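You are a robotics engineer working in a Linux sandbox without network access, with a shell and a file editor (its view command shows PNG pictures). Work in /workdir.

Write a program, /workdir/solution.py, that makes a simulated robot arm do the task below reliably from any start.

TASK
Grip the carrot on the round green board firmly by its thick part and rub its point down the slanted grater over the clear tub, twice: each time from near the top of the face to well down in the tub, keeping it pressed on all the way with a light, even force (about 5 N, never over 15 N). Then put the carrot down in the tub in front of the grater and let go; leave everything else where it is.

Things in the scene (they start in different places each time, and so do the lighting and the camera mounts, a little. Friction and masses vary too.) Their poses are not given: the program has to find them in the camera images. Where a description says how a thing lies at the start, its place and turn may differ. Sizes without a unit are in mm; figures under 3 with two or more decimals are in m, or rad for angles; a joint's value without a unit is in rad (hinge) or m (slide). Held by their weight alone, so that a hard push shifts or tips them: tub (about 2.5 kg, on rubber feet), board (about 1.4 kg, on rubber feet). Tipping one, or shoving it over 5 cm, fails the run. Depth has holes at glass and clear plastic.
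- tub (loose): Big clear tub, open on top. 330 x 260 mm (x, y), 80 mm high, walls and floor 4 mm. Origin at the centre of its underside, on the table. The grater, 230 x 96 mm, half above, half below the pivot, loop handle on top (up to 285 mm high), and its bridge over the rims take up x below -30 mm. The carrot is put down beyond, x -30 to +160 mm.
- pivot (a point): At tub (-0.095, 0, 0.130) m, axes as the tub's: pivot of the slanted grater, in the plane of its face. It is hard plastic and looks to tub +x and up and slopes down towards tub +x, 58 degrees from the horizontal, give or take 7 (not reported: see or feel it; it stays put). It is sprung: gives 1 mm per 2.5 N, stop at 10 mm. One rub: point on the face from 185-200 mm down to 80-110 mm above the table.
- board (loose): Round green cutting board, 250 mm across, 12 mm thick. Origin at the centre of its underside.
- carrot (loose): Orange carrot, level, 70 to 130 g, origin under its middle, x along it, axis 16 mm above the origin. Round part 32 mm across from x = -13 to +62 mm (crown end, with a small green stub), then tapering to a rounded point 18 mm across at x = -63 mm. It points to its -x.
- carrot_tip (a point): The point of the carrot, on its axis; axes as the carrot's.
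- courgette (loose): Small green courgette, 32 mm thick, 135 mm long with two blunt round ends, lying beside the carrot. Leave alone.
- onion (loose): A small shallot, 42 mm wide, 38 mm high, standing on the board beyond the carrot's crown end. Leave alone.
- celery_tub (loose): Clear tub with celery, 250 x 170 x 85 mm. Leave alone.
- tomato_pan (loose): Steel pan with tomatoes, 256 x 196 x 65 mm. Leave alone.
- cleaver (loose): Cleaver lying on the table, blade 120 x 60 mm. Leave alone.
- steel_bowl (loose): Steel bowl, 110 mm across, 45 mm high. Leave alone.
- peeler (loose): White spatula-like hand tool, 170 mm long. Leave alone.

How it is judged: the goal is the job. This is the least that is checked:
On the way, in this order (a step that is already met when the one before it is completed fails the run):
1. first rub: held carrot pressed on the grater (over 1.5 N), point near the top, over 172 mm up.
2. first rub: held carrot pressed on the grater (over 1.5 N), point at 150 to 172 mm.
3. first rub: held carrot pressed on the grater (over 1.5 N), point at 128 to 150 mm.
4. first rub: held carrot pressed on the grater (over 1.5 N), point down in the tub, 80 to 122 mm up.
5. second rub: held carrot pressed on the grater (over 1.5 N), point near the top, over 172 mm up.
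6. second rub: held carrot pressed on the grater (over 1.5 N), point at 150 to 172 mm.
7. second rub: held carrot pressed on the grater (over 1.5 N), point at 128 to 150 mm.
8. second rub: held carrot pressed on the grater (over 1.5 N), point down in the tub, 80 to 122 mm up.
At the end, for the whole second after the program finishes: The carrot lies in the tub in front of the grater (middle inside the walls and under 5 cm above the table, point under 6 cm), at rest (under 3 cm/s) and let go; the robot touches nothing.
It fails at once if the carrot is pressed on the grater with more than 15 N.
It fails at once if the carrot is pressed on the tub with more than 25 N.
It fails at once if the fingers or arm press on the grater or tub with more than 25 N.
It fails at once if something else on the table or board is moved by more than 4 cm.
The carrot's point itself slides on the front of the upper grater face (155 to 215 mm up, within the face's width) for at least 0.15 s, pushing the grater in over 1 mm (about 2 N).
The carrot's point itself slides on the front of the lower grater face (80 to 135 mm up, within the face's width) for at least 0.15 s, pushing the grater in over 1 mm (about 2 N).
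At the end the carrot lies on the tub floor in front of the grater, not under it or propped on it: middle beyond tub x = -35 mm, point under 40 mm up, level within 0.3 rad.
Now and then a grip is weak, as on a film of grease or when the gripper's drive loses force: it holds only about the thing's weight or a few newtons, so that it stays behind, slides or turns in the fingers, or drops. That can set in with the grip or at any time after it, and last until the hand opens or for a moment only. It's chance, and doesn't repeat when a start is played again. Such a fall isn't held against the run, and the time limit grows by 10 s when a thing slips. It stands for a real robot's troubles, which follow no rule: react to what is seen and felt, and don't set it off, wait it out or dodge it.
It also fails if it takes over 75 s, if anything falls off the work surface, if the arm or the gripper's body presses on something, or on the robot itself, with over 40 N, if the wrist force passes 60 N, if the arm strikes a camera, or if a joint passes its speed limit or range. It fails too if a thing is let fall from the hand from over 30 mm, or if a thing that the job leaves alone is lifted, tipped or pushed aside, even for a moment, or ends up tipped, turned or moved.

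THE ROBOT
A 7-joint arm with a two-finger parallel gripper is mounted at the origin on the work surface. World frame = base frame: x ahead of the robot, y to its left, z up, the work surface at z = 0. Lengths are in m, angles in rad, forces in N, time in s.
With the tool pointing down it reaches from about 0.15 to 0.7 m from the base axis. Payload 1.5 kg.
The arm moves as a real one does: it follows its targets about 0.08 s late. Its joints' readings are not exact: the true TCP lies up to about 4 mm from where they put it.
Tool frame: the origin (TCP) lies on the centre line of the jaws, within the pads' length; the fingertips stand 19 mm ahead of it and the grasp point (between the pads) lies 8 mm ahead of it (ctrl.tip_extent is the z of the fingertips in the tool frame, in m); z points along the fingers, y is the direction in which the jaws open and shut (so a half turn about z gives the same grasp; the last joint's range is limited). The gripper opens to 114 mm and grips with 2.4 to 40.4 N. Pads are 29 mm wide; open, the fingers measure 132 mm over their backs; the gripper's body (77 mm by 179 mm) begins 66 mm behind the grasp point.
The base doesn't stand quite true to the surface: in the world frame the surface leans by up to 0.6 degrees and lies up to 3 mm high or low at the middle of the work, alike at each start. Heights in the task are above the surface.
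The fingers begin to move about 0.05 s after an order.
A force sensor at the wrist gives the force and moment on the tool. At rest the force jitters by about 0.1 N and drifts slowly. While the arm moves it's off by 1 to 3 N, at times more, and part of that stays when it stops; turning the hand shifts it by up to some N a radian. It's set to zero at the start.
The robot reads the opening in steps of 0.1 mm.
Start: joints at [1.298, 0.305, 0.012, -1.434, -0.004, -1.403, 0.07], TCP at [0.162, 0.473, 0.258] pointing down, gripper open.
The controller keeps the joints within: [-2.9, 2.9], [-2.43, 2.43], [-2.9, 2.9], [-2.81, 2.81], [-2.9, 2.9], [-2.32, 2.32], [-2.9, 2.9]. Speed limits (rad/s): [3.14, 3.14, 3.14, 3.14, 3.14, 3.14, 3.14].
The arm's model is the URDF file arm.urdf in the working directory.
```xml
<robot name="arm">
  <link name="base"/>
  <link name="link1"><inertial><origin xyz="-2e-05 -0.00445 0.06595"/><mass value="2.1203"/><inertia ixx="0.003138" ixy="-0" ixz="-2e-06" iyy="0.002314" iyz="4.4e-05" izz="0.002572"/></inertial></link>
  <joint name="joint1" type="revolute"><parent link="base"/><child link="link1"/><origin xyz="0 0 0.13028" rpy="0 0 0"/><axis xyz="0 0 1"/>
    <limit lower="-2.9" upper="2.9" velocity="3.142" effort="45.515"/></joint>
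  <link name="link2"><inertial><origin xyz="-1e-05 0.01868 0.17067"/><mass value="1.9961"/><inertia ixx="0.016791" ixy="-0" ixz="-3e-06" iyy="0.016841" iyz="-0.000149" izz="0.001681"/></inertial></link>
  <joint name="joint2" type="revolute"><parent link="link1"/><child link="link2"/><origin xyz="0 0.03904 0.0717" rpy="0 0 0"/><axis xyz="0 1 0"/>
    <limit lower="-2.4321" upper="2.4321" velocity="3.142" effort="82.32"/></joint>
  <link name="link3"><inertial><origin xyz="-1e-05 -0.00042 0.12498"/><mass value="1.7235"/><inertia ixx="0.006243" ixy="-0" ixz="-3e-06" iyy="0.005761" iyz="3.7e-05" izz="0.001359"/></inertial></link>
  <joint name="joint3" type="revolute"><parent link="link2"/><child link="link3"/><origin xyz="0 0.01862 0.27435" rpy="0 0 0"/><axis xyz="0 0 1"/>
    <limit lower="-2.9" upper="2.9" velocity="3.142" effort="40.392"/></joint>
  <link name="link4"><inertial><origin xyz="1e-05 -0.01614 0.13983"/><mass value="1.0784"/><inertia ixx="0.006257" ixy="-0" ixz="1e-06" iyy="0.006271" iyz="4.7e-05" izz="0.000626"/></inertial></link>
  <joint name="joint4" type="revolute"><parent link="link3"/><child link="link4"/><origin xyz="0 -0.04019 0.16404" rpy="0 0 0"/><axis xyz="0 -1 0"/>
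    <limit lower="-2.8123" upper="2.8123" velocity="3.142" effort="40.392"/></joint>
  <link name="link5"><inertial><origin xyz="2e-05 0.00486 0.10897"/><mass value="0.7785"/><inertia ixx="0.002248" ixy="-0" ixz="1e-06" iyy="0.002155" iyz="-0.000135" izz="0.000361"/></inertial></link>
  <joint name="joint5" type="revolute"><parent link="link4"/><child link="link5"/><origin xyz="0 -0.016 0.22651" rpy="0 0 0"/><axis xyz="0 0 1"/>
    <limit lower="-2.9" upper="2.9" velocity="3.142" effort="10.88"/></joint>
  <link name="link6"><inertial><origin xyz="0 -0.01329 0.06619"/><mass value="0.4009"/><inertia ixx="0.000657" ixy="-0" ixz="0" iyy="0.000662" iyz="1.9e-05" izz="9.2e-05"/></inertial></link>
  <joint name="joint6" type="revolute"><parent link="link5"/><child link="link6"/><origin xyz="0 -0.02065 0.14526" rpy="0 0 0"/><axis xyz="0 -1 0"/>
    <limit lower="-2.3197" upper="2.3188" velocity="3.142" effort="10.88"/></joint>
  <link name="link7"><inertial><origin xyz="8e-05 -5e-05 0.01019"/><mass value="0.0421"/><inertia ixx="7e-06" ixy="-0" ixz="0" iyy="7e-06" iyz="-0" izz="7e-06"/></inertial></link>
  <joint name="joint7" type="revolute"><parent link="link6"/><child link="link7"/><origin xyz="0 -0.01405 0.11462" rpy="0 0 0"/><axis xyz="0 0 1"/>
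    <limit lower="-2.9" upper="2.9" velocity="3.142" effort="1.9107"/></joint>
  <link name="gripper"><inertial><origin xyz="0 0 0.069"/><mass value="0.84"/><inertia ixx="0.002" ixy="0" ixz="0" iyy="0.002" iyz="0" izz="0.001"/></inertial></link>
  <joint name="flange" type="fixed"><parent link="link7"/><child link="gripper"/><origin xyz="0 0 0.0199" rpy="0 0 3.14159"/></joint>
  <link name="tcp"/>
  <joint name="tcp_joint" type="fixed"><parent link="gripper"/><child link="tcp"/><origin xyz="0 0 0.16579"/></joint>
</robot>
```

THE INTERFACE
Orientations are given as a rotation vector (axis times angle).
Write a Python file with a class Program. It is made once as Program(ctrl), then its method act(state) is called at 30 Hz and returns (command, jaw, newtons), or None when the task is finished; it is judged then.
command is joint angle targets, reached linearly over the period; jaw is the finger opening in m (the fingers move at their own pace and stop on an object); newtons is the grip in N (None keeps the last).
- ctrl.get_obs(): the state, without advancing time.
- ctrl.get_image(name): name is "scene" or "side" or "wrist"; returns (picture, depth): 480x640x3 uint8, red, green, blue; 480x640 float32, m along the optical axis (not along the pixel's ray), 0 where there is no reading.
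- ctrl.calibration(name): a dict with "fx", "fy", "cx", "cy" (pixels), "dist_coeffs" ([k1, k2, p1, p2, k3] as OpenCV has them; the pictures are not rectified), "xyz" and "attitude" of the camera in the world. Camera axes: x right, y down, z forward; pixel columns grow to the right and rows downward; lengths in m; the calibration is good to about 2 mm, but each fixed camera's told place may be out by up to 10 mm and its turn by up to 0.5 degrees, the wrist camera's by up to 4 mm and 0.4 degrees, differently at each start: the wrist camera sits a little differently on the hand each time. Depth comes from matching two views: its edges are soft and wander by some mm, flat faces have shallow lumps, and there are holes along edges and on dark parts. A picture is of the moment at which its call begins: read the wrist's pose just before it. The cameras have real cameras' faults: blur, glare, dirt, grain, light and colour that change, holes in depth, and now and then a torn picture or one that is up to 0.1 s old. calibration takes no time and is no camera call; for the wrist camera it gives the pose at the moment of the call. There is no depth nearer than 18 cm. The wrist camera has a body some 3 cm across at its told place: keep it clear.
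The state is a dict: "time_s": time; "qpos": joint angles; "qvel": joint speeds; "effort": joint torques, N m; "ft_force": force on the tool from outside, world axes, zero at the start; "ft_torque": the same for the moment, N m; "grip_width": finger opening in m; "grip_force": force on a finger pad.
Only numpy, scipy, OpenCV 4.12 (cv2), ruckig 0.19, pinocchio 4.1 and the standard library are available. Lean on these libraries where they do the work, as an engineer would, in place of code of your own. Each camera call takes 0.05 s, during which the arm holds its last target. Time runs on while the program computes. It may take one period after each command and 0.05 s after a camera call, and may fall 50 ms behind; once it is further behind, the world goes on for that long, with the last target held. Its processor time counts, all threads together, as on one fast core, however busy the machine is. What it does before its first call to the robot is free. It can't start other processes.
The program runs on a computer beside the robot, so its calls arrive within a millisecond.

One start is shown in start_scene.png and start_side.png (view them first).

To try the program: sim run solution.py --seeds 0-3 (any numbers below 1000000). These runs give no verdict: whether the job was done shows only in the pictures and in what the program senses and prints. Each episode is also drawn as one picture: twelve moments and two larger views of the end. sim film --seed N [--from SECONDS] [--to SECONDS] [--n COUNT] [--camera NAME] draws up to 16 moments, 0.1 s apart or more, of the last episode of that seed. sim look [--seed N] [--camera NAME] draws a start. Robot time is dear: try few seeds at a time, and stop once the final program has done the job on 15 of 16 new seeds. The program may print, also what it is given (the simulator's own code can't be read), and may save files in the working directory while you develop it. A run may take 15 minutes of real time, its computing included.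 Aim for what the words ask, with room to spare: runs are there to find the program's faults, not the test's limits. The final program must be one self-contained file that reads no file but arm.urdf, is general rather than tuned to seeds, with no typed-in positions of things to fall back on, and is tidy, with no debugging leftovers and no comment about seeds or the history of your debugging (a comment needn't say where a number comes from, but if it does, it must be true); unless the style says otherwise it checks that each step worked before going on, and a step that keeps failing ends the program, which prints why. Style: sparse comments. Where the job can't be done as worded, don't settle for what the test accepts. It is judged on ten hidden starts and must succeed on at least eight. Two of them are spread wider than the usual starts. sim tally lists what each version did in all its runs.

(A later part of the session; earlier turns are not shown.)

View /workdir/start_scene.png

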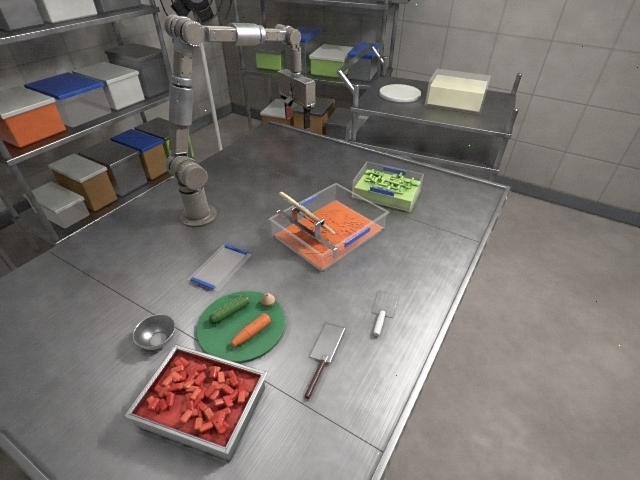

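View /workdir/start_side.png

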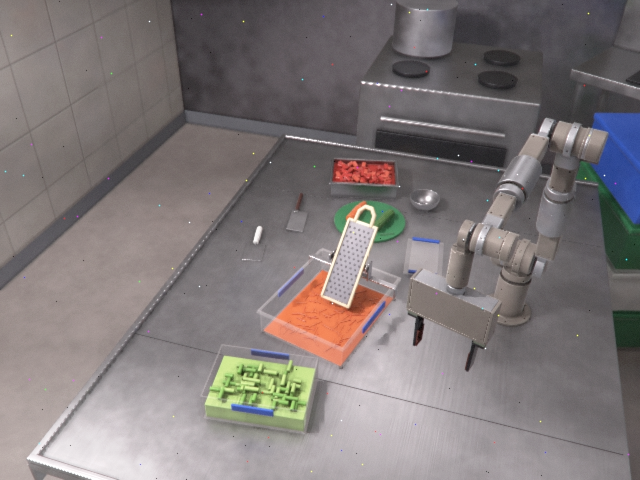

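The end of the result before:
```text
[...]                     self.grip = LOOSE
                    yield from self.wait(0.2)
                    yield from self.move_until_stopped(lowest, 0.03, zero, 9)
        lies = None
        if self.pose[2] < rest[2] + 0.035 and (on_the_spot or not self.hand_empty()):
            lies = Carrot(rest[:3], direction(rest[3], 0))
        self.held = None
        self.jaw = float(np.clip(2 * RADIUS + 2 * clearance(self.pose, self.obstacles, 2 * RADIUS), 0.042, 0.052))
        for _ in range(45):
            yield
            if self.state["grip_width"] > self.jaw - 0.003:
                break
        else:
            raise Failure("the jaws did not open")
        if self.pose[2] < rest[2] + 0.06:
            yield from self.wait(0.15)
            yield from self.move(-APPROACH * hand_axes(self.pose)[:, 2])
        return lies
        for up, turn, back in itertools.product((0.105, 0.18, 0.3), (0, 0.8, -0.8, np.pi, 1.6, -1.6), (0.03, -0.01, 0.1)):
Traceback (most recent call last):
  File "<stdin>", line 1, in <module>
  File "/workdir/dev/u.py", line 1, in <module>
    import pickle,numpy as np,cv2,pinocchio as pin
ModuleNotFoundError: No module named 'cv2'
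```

```bash
cd /workdir; python3 - <<'E'
import sys;sys.path.insert(0,'dev')
from u import *
for n in range(9):
    L=pickle.load(open('data/r_%03d.pkl'%n,'rb'))['log'];S=[s for s in L if s['where'].startswith('rub') or s['where'].startswith('lift/move')]
    f=np.array([s['grip_force'] for s in S]);w=np.array([s['grip_width'] for s in S]);print(n,np.sort(f)[:4],w.min(),w.max())
from ed import *
rep('''                guess = yield from self.put_down(self.resting_pose(), 0.015)
''','''                rest = self.resting_pose()
                yield from self.travel(shifted(rest, LET_DOWN * UP))
                yield from self.wait(0.1)
                yield from self.check_grip(0.007)
                guess = yield from self.put_down(rest, 0.015)
''')
rep('''                guess = yield from self.put_down(self.resting_pose() if lifted_clear else grasp, 0.09)''','''                yield from self.wait(0.3)
                guess = yield from self.put_down(self.resting_pose() if lifted_clear else grasp, LET_DOWN)''')
rep("CARRY_HEIGHT, APPROACH = 0.15, 0.06","CARRY_HEIGHT, APPROACH, LET_DOWN = 0.15, 0.06, 0.09")
rep("shifted(pose, 0.09 * UP)","shifted(pose, LET_DOWN * UP)")
rep("shifted(pose, 0.045 * UP)","shifted(pose, LET_DOWN / 2 * UP)")
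rep("self.travel(shifted(rest, 0.09 * UP))","self.travel(shifted(rest, LET_DOWN * UP))")
rep('''        for pose in [*sample_path([top, bottom], RUB_SPEED), *[bottom] * 6]:
''','''        forces = []
        for pose in [*sample_path([top, bottom], RUB_SPEED), *[bottom] * 6]:
''')
rep('''            yield from press(pose)

''','''            yield from press(pose)
            forces.append(force)
        self.rubs += 1
        print(f"Rub {self.rubs}: {min(forces):.1f} to {max(forces):.1f} N, mean {np.mean(forces):.1f} N.")

''')
rep('''zero)
            self.rubs += 1
''','''zero)
''')
rep("        obstacles = obstacles[np.linalg.norm((obstacles - carrot.middle)[:, :2], axis=1) < 0.28]\n","")
rep("        for up, turn, back in itertools.product((0.105, 0.18, 0.3), (0, 0.8, -0.8, np.pi, 1.6, -1.6), (0.03, -0.01, 0.1)):","        for up, turn, back in itertools.product(\n                (0.105, 0.18, 0.3), (0, 0.8, -0.8, np.pi, 1.6, -1.6), (0.03, -0.01, 0.1)):")
rep("# The carrot as a row of balls: their places from its middle towards its point, and their radii.","# The carrot's radius along its axis, measured from its middle towards its point.")
rep('''(SPRING''' if 0 else "SPRING, STAND_OFF = 2500.0, 0.025","SPRING, STAND_OFF = 2500.0, 0.025")
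save()
E
sed -i 's/if redo and s.rubs==1: redo=0;raise Retry(.x.)/&\n            s.rubs+=1/' dev/kin.py; OMP_NUM_THREADS=1 OPENBLAS_NUM_THREADS=1 python3 dev/kin.py 60 | cut -c1-150
```

```text
0 [39.995  39.9952 39.9952 39.9952] 0.031476 0.031476
1 [39.9976 39.9981 39.9982 39.9982] 0.031476 0.031476
2 [5.5683 5.5686 5.6041 5.6158] 0.031476 0.031862999999999995
3 [39.9988 39.9989 39.9989 39.999 ] 0.031476 0.031476
4 [39.9989 39.999  39.9991 39.9994] 0.031476 0.031476
5 [39.9988 39.9988 39.9988 39.9989] 0.031476 0.031476
6 [39.9969 39.9973 39.9977 39.9977] 0.031476 0.031476
7 [39.9906 39.9912 39.9913 39.9913] 0.031476 0.031476
8 [39.9992 39.9992 39.9992 39.9992] 0.031476 0.031476
Counter({'Done: rubbed twice, and the carrot lies in the tub.': 60})
t [29.4 31. ] [45.85 47.8 ] Counter({('rest', 0.0, 0.26, 0.0): 75, ('rest', 0.0, 0.0, 0.0): 4, ('rest', 0.4, 0.26, 0.0): 4, ('rest', 0.0, 0.26, -0.15)
```

```bash
cd /workdir; sim run solution.py --seeds 100-107
```

```text
seed 100: ran (33.75 s, 0.05 s of it while the program computed)
  peaks (forces smoothed over 0.04 s; joint_speed as a share of its limit): {'wrist_N': 8.13, 'joint_speed': 0.6}
  printed:
    Rub 1: 4.0 to 6.6 N, mean 5.1 N.
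    Rub 2: 4.4 to 5.7 N, mean 5.1 N.
    Done: rubbed twice, and the carrot lies in the tub.
seed 101: ran (35.13 s, 0.1 s of it while the program computed)
  peaks (forces smoothed over 0.04 s; joint_speed as a share of its limit): {'wrist_N': 6.05, 'joint_speed': 0.46}
  printed:
    Rub 1: 4.3 to 5.9 N, mean 5.2 N.
    Rub 2: 4.2 to 5.8 N, mean 5.2 N.
    Done: rubbed twice, and the carrot lies in the tub.
seed 102: ran (33.92 s, 0.05 s of it while the program computed)
  peaks (forces smoothed over 0.04 s; joint_speed as a share of its limit): {'wrist_N': 6.69, 'joint_speed': 0.59}
  printed:
    Rub 1: 4.3 to 5.8 N, mean 5.2 N.
    Rub 2: 4.2 to 6.6 N, mean 5.3 N.
    Done: rubbed twice, and the carrot lies in the tub.
seed 103: ran (41.04 s, 0.14 s of it while the program computed)
  peaks (forces smoothed over 0.04 s; joint_speed as a share of its limit): {'wrist_N': 8.14, 'joint_speed': 0.53}
  printed:
    9.9 s: the grip is weak; letting go and looking again.
    Rub 1: 4.1 to 6.2 N, mean 5.1 N.
    Rub 2: 4.2 to 7.1 N, mean 5.3 N.
    Done: rubbed twice, and the carrot lies in the tub.
seed 104: ran (33.9 s, 0.07 s of it while the program computed)
  peaks (forces smoothed over 0.04 s; joint_speed as a share of its limit): {'wrist_N': 6.2, 'joint_speed': 0.52}
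  printed:
    Rub 1: 4.3 to 6.0 N, mean 5.1 N.
    Rub 2: 4.3 to 6.0 N, mean 5.2 N.
    Done: rubbed twice, and the carrot lies in the tub.
seed 105: ran (34.6 s)
  peaks (forces smoothed over 0.04 s; joint_speed as a share of its limit): {'wrist_N': 6.06, 'joint_speed': 0.5}
  printed:
    Rub 1: 4.1 to 5.9 N, mean 5.0 N.
    Rub 2: 4.3 to 5.8 N, mean 5.1 N.
    Done: rubbed twice, and the carrot lies in the tub.
seed 106: ran (32.97 s, 0.07 s of it while the program computed)
  peaks (forces smoothed over 0.04 s; joint_speed as a share of its limit): {'wrist_N': 6.4, 'joint_speed': 0.59}
  printed:
    Rub 1: 4.3 to 5.7 N, mean 5.1 N.
    Rub 2: 4.2 to 5.8 N, mean 5.2 N.
    Done: rubbed twice, and the carrot lies in the tub.
seed 107: ran (33.62 s, 0.05 s of it while the program computed)
  peaks (forces smoothed over 0.04 s; joint_speed as a share of its limit): {'wrist_N': 6.73, 'joint_speed': 0.53}
  printed:
    Rub 1: 4.1 to 5.9 N, mean 5.0 N.
    Rub 2: 4.2 to 6.1 N, mean 5.2 N.
    Done: rubbed twice, and the carrot lies in the tub.
seed 100 drawn, picture: /workdir/pics/film_31_100.png
seed 101 drawn, picture: /workdir/pics/film_31_101.png
seed 102 drawn, picture: /workdir/pics/film_31_102.png
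seed 103 drawn, picture: /workdir/pics/film_31_103.png
seed 104 drawn, picture: /workdir/pics/film_31_104.png
seed 105 drawn, picture: /workdir/pics/film_31_105.png
seed 106 drawn, picture: /workdir/pics/film_31_106.png
seed 107 drawn, picture: /workdir/pics/film_31_107.png
8 run
```

```bash
cd /workdir; cat > dev/ends.py <<'E'
import sys,cv2,numpy as np
R=[]
for f in sys.argv[1:]:
    im=cv2.imread(f);a=cv2.resize(im[:225,:300],(400,300));b=cv2.resize(im[450:675,900:],(400,300))
    R.append(np.hstack([cv2.resize(im[0:225,0:300][70:190,60:230],(340,240)),cv2.resize(im[450:675,900:][70:190,60:230],(340,240)),cv2.resize(im[675:1000,100:500],(295,240))]))
cv2.imwrite('pics/a.png',np.vstack([np.hstack(R[i:i+2]) for i in range(0,len(R),2)]))
E
python3 dev/ends.py pics/film_31_10?.png; sim film --seed 105 --from 14.5 --to 20.5 --n 8 --camera side
```

View /workdir/pics/a.png

```text
picture: /workdir/pics/part_1_105.png
```

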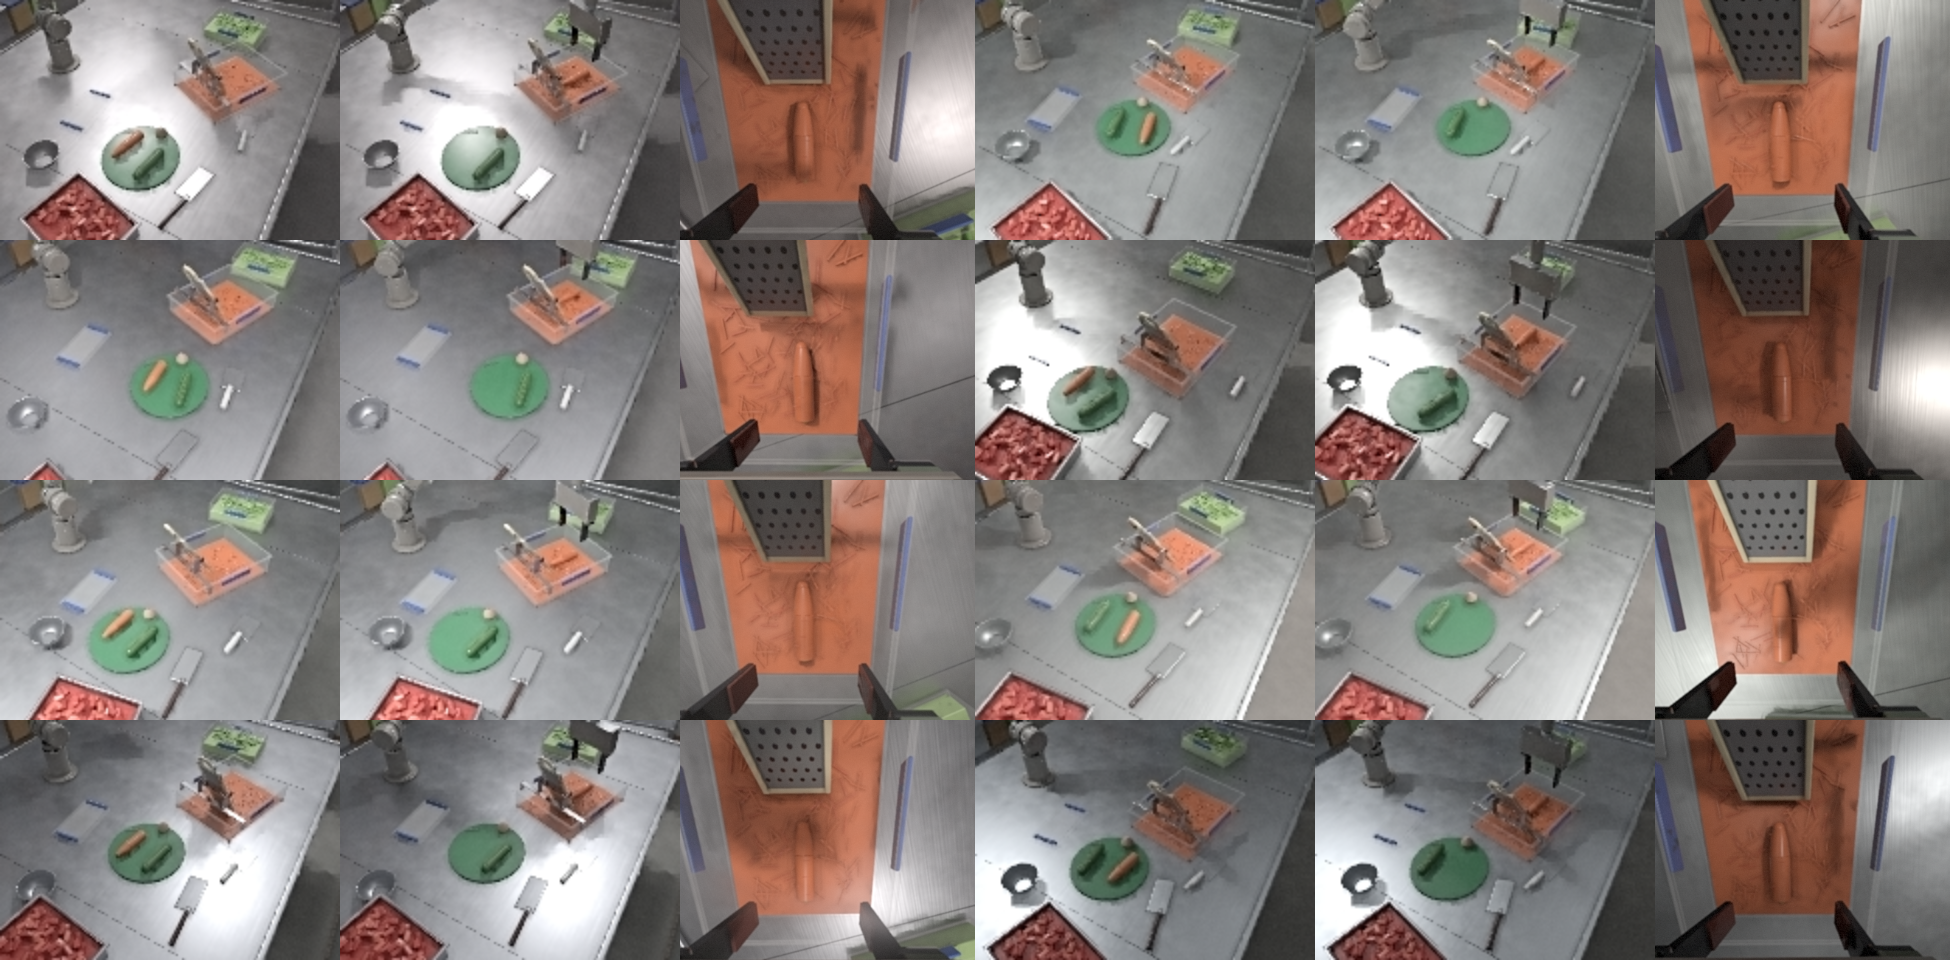

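View /workdir/pics/part_1_105.png

```bash
cd /workdir; sim run solution.py --seeds 5108-5115 | tee dev/last.txt; python3 dev/ends.py $(grep -o '/workdir/pics/film[^ ]*' dev/last.txt)
```

View /workdir/pics/a.png

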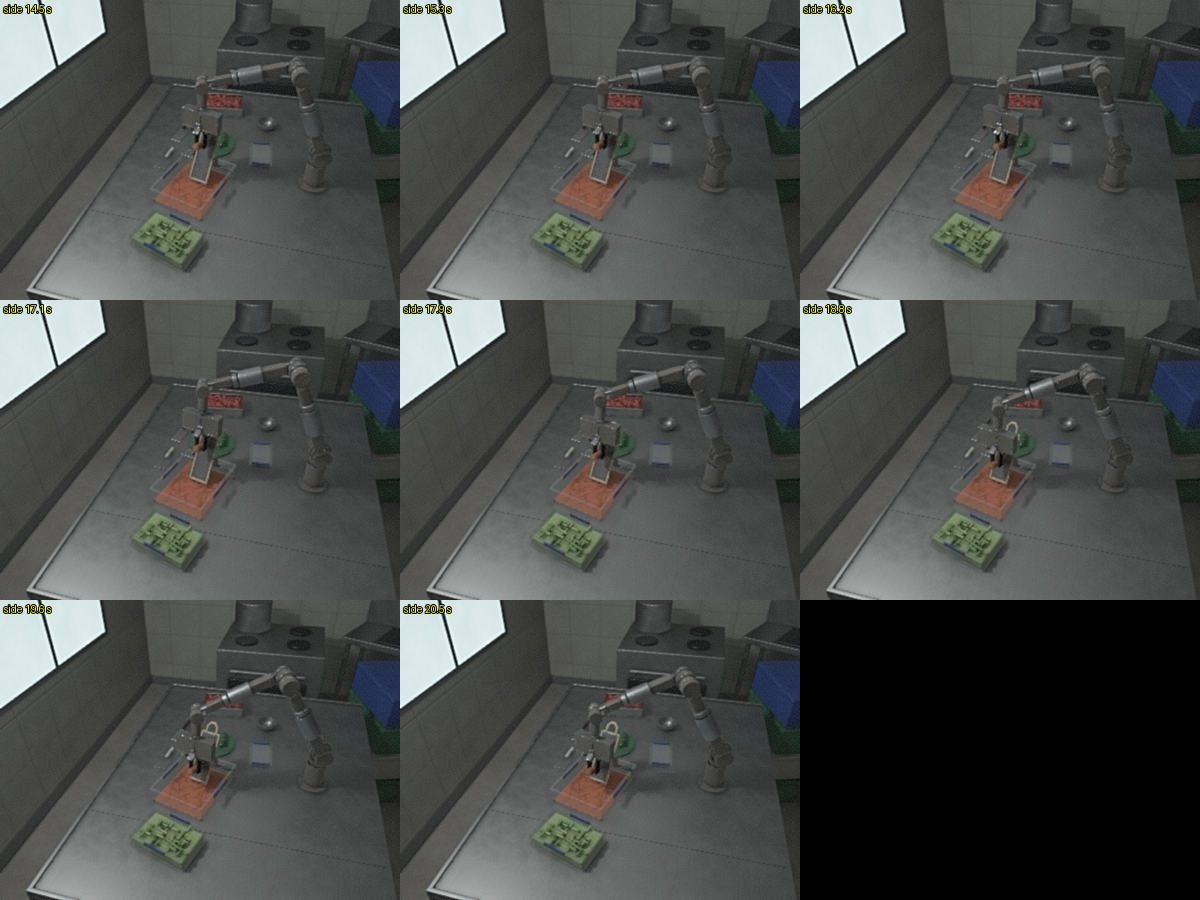

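```text
seed 5108: ran (35.25 s, 0.05 s of it while the program computed)
  peaks (forces smoothed over 0.04 s; joint_speed as a share of its limit): {'wrist_N': 6.27, 'joint_speed': 0.57}
  printed:
    Rub 1: 4.2 to 6.1 N, mean 5.1 N.
    Rub 2: 4.1 to 6.5 N, mean 5.2 N.
    Done: rubbed twice, and the carrot lies in the tub.
seed 5109: ran (34.7 s)
  peaks (forces smoothed over 0.04 s; joint_speed as a share of its limit): {'wrist_N': 5.9, 'joint_speed': 0.58}
  printed:
    Rub 1: 4.1 to 5.9 N, mean 5.1 N.
    Rub 2: 4.3 to 6.0 N, mean 5.1 N.
    Done: rubbed twice, and the carrot lies in the tub.
seed 5110: ran (46.36 s, 0.09 s of it while the program computed)
  peaks (forces smoothed over 0.04 s; joint_speed as a share of its limit): {'wrist_N': 6.68, 'joint_speed': 0.44}
  printed:
    Rub 1: 4.2 to 6.0 N, mean 5.2 N.
    21.5 s: the carrot's point has moved 12 mm in the hand; letting go and looking again.
    Rub 2: 4.2 to 5.8 N, mean 5.1 N.
    Done: rubbed twice, and the carrot lies in the tub.
seed 5111: ran (33.91 s, 0.11 s of it while the program computed)
  peaks (forces smoothed over 0.04 s; joint_speed as a share of its limit): {'wrist_N': 6.56, 'joint_speed': 0.54}
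  printed:
    Rub 1: 4.2 to 5.7 N, mean 5.0 N.
    Rub 2: 4.2 to 6.1 N, mean 5.1 N.
    Done: rubbed twice, and the carrot lies in the tub.
seed 5112: ran (34.5 s, 0.07 s of it while the program computed)
  peaks (forces smoothed over 0.04 s; joint_speed as a share of its limit): {'wrist_N': 6.35, 'joint_speed': 0.58}
  printed:
    Rub 1: 4.2 to 6.2 N, mean 5.1 N.
    Rub 2: 4.2 to 6.1 N, mean 5.3 N.
    Done: rubbed twice, and the carrot lies in the tub.
seed 5113: ran (34.25 s, 0.05 s of it while the program computed)
  peaks (forces smoothed over 0.04 s; joint_speed as a share of its limit): {'wrist_N': 6.02, 'joint_speed': 0.62}
  printed:
    Rub 1: 4.3 to 6.0 N, mean 5.2 N.
    Rub 2: 4.2 to 6.0 N, mean 5.2 N.
    Done: rubbed twice, and the carrot lies in the tub.
seed 5114: ran (34.24 s, 0.11 s of it while the program computed)
  peaks (forces smoothed over 0.04 s; joint_speed as a share of its limit): {'wrist_N': 6.89, 'joint_speed': 0.54}
  printed:
    Rub 1: 4.2 to 5.8 N, mean 5.0 N.
    Rub 2: 4.2 to 5.7 N, mean 5.0 N.
    Done: rubbed twice, and the carrot lies in the tub.
seed 5115: ran (34.07 s)
  peaks (forces smoothed over 0.04 s; joint_speed as a share of its limit): {'wrist_N': 6.56, 'joint_speed': 0.56}
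  printed:
    Rub 1: 4.1 to 5.8 N, mean 5.0 N.
    Rub 2: 4.1 to 5.9 N, mean 5.1 N.
    Done: rubbed twice, and the carrot lies in the tub.
seed 5108 drawn, picture: /workdir/pics/film_39_5108.png
seed 5109 drawn, picture: /workdir/pics/film_39_5109.png
seed 5110 drawn, picture: /workdir/pics/film_39_5110.png
seed 5111 drawn, picture: /workdir/pics/film_39_5111.png
seed 5112 drawn, picture: /workdir/pics/film_39_5112.png
seed 5113 drawn, picture: /workdir/pics/film_39_5113.png
seed 5114 drawn, picture: /workdir/pics/film_39_5114.png
seed 5115 drawn, picture: /workdir/pics/film_39_5115.png
8 run
```

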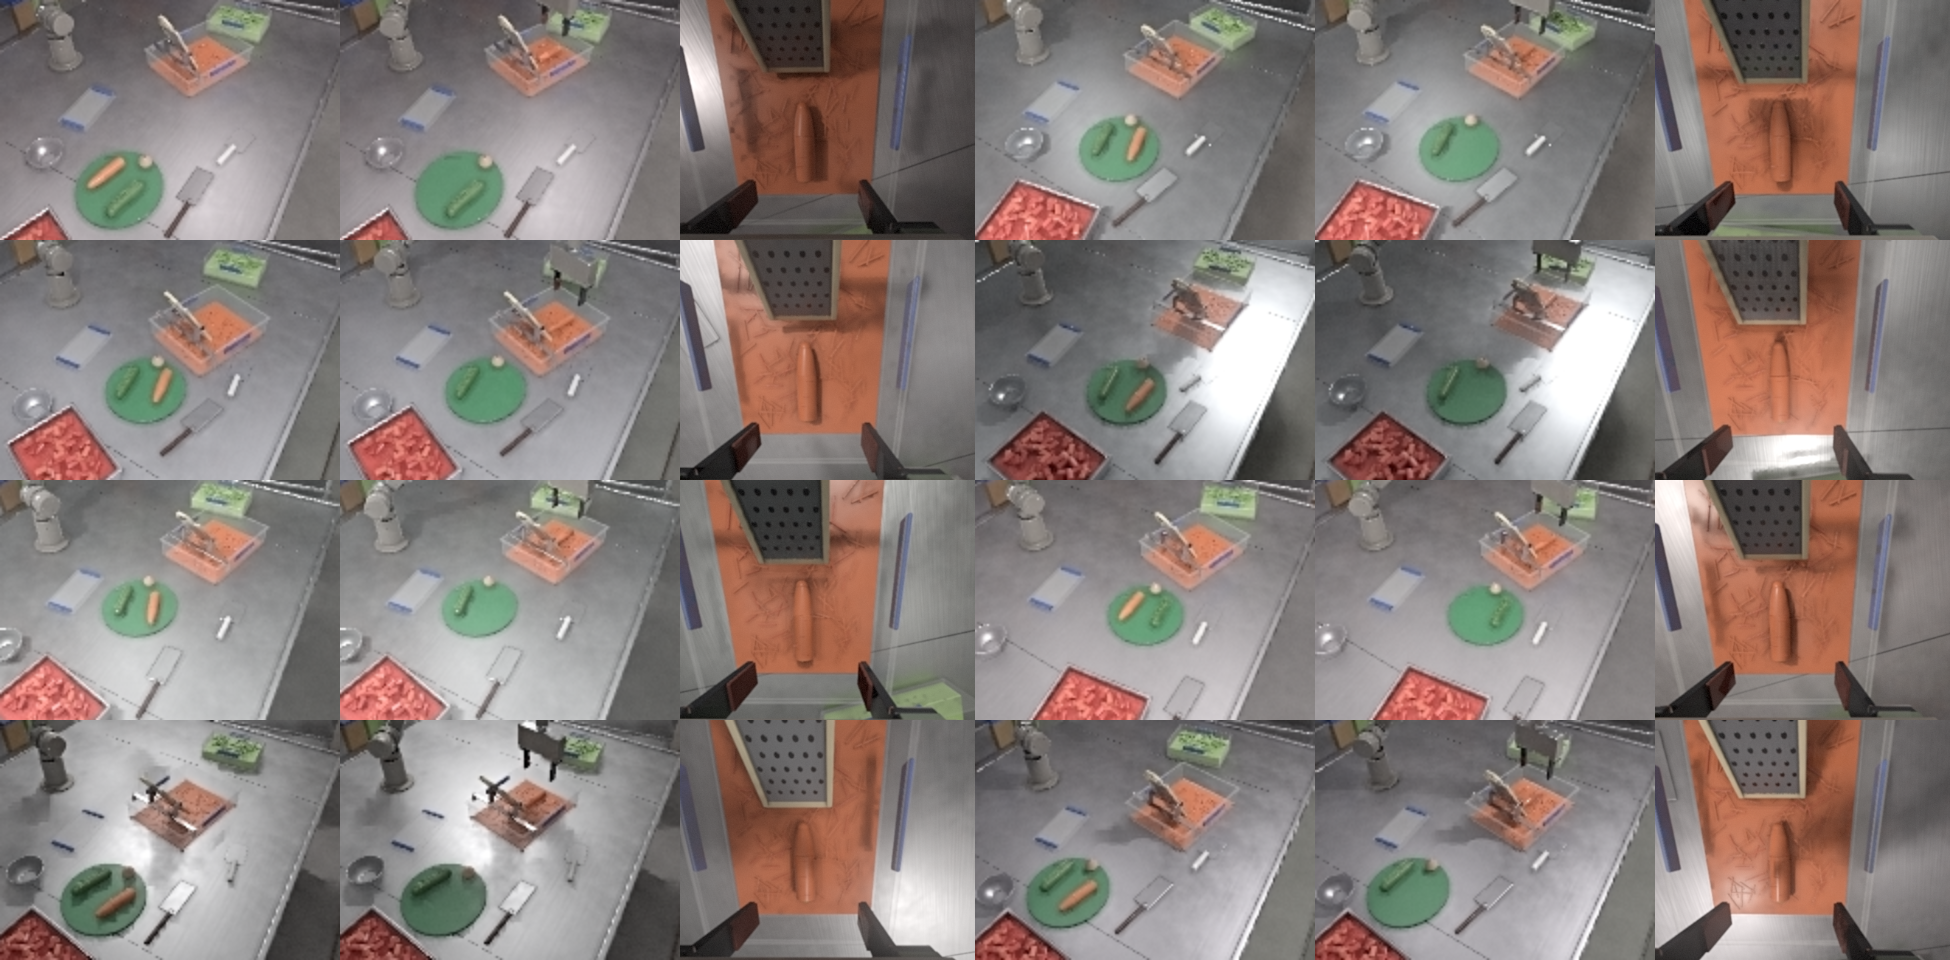

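```bash
cd /workdir; sim film --seed 5110 --from 19.4 --to 22.4 --n 9 --camera wrist | tee dev/o.txt; cp $(grep -o '/workdir.*png' dev/o.txt) pics/a.png; sim tally; python3 -m pyflakes solution.py 2>&1 | head -3; sed -n 1,75p solution.py; grep -n "open(\|seed\|print" solution.py
```

View /workdir/pics/a.png

```text
picture: /workdir/pics/part_2_5110.png
version 1, dev/cap0.py: 1 runs, on seeds 1; peak wrist force 0 N, highest fall 0 mm, largest shift of a thing to be left alone 0 mm
version 2, dev/survey.py: 4 runs, on seeds 0-3; peak wrist force 2 N, highest fall 0 mm, largest shift of a thing to be left alone 0 mm
version 3, dev/logged.py: 2 runs, on seeds 0-1; peak wrist force 7 N, highest fall 0 mm, largest shift of a thing to be left alone 0 mm
version 4, dev/logged.py: 4 runs, on seeds 2-5; peak wrist force 11 N, highest fall 0 mm, largest shift of a thing to be left alone 0 mm
version 5, dev/logged.py: 4 runs, on seeds 2,4,6-7; peak wrist force 8 N, highest fall 0 mm, largest shift of a thing to be left alone 0 mm
version 6, dev/logged.py: 4 runs, on seeds 8-11; peak wrist force 7 N, highest fall 93 mm, largest shift of a thing to be left alone 0 mm
version 7, dev/logged.py: 4 runs, on seeds 8-11; peak wrist force 11 N, highest fall 92 mm, largest shift of a thing to be left alone 0 mm
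version 8, solution.py as it stands: 16 runs, on seeds 100-107,5108-5115; peak wrist force 8 N, highest fall 0 mm, largest shift of a thing to be left alone 0 mm
"""Pick the carrot off the board, rub its point down the grater twice and lay it in the tub.

A hand pose is (x, y, z, yaw, pitch, roll) of the grasp point between the pads.
"""
import itertools
from collections import namedtuple

import cv2
import numpy as np
import pinocchio as pin
from scipy.interpolate import make_interp_spline
from scipy.ndimage import convolve1d
from scipy.optimize import least_squares
from scipy.spatial import cKDTree

cv2.setNumThreads(1)

DT = 1 / 30
JOINT_SPEED = 2.2
UP = np.array([0.0, 0.0, 1.0])
GRASP_POINT = np.array([0.0, 0.0, 0.008])
JAW_OPEN, JAW_EMPTY = 0.114, 0.012
FIRM, LOOSE = 40.0, 4.0

# The carrot's radius along its axis, measured from its middle towards its point.
RADIUS, TIP, TIP_RADIUS, CROWN = 0.016, 0.063, 0.009, -0.062
STATIONS = np.linspace(CROWN, TIP - TIP_RADIUS, 59)
RADII = np.interp(STATIONS, [0.013, STATIONS[-1]], [RADIUS, TIP_RADIUS])

PIVOT = np.array([-0.095, 0.0, 0.130])
FACE_SLOPE = np.radians(58)
TUB_HALF, TUB_RIM, TUB_FLOOR = np.array([0.165, 0.130]), 0.080, 0.004
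RUB_TOP, RUB_BOTTOM, RUB_FORCE, RUB_SPEED = 0.194, 0.094, 5.0, 0.045
SPRING, STAND_OFF = 2500.0, 0.025
CARRY_HEIGHT, APPROACH, LET_DOWN = 0.15, 0.06, 0.09
MAX_GRIPS = 6
# Corners of ways round the grater, in the tub's frame with +y on the robot's side.
DETOURS = ([], [(-0.25, 0.20), (0.03, 0.20)], [(-0.33, 0.22), (0.06, 0.22)], [(-0.42, 0.25), (0.10, 0.25)],
           [(-0.36, -0.15), (-0.36, 0.22), (0.06, 0.22)], [(-0.25, -0.20), (0.03, -0.20)])

Carrot = namedtuple("Carrot", "middle ahead")


class Failure(Exception):
    """The job can't go on."""


class Retry(Exception):
    """A step went wrong; the carrot has to be gripped afresh."""


def unit(v):
    return v / np.linalg.norm(v)


def rot(axis, angle):
    return pin.exp3(np.eye(3)[axis] * angle)


def heading(v):
    return np.arctan2(v[1], v[0])


def wrap(angle):
    return (angle + np.pi) % (2 * np.pi) - np.pi


def direction(yaw, rise):
    return np.array([np.cos(yaw) * np.cos(rise), np.sin(yaw) * np.cos(rise), np.sin(rise)])


def hand_pose(point, yaw, pitch=0.0, roll=0.0):
    """Tool x (the camera's side) heads along yaw, which is unwrapped to suit the last joint."""
    return np.r_[point, heading(point) + wrap(yaw - heading(point)), pitch, roll]

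382:            print(f"Stopped after {self.rubs} of 2 rubs: {why}")
391:                print("Done: rubbed twice, and the carrot lies in the tub.")
408:                print(f"{self.state['time_s']:.1f} s: {why}; letting go and looking again.")
782:        print(f"Rub {self.rubs}: {min(forces):.1f} to {max(forces):.1f} N, mean {np.mean(forces):.1f} N.")
```

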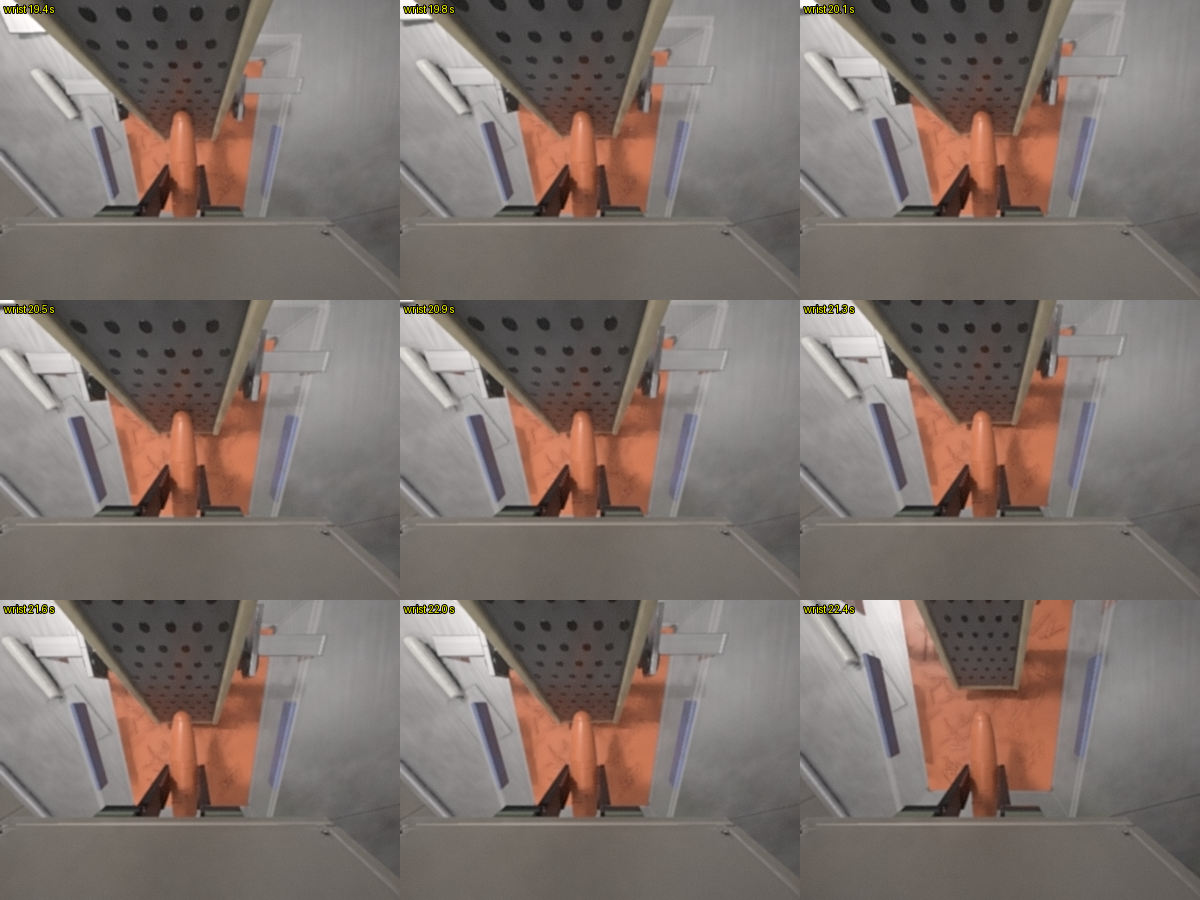

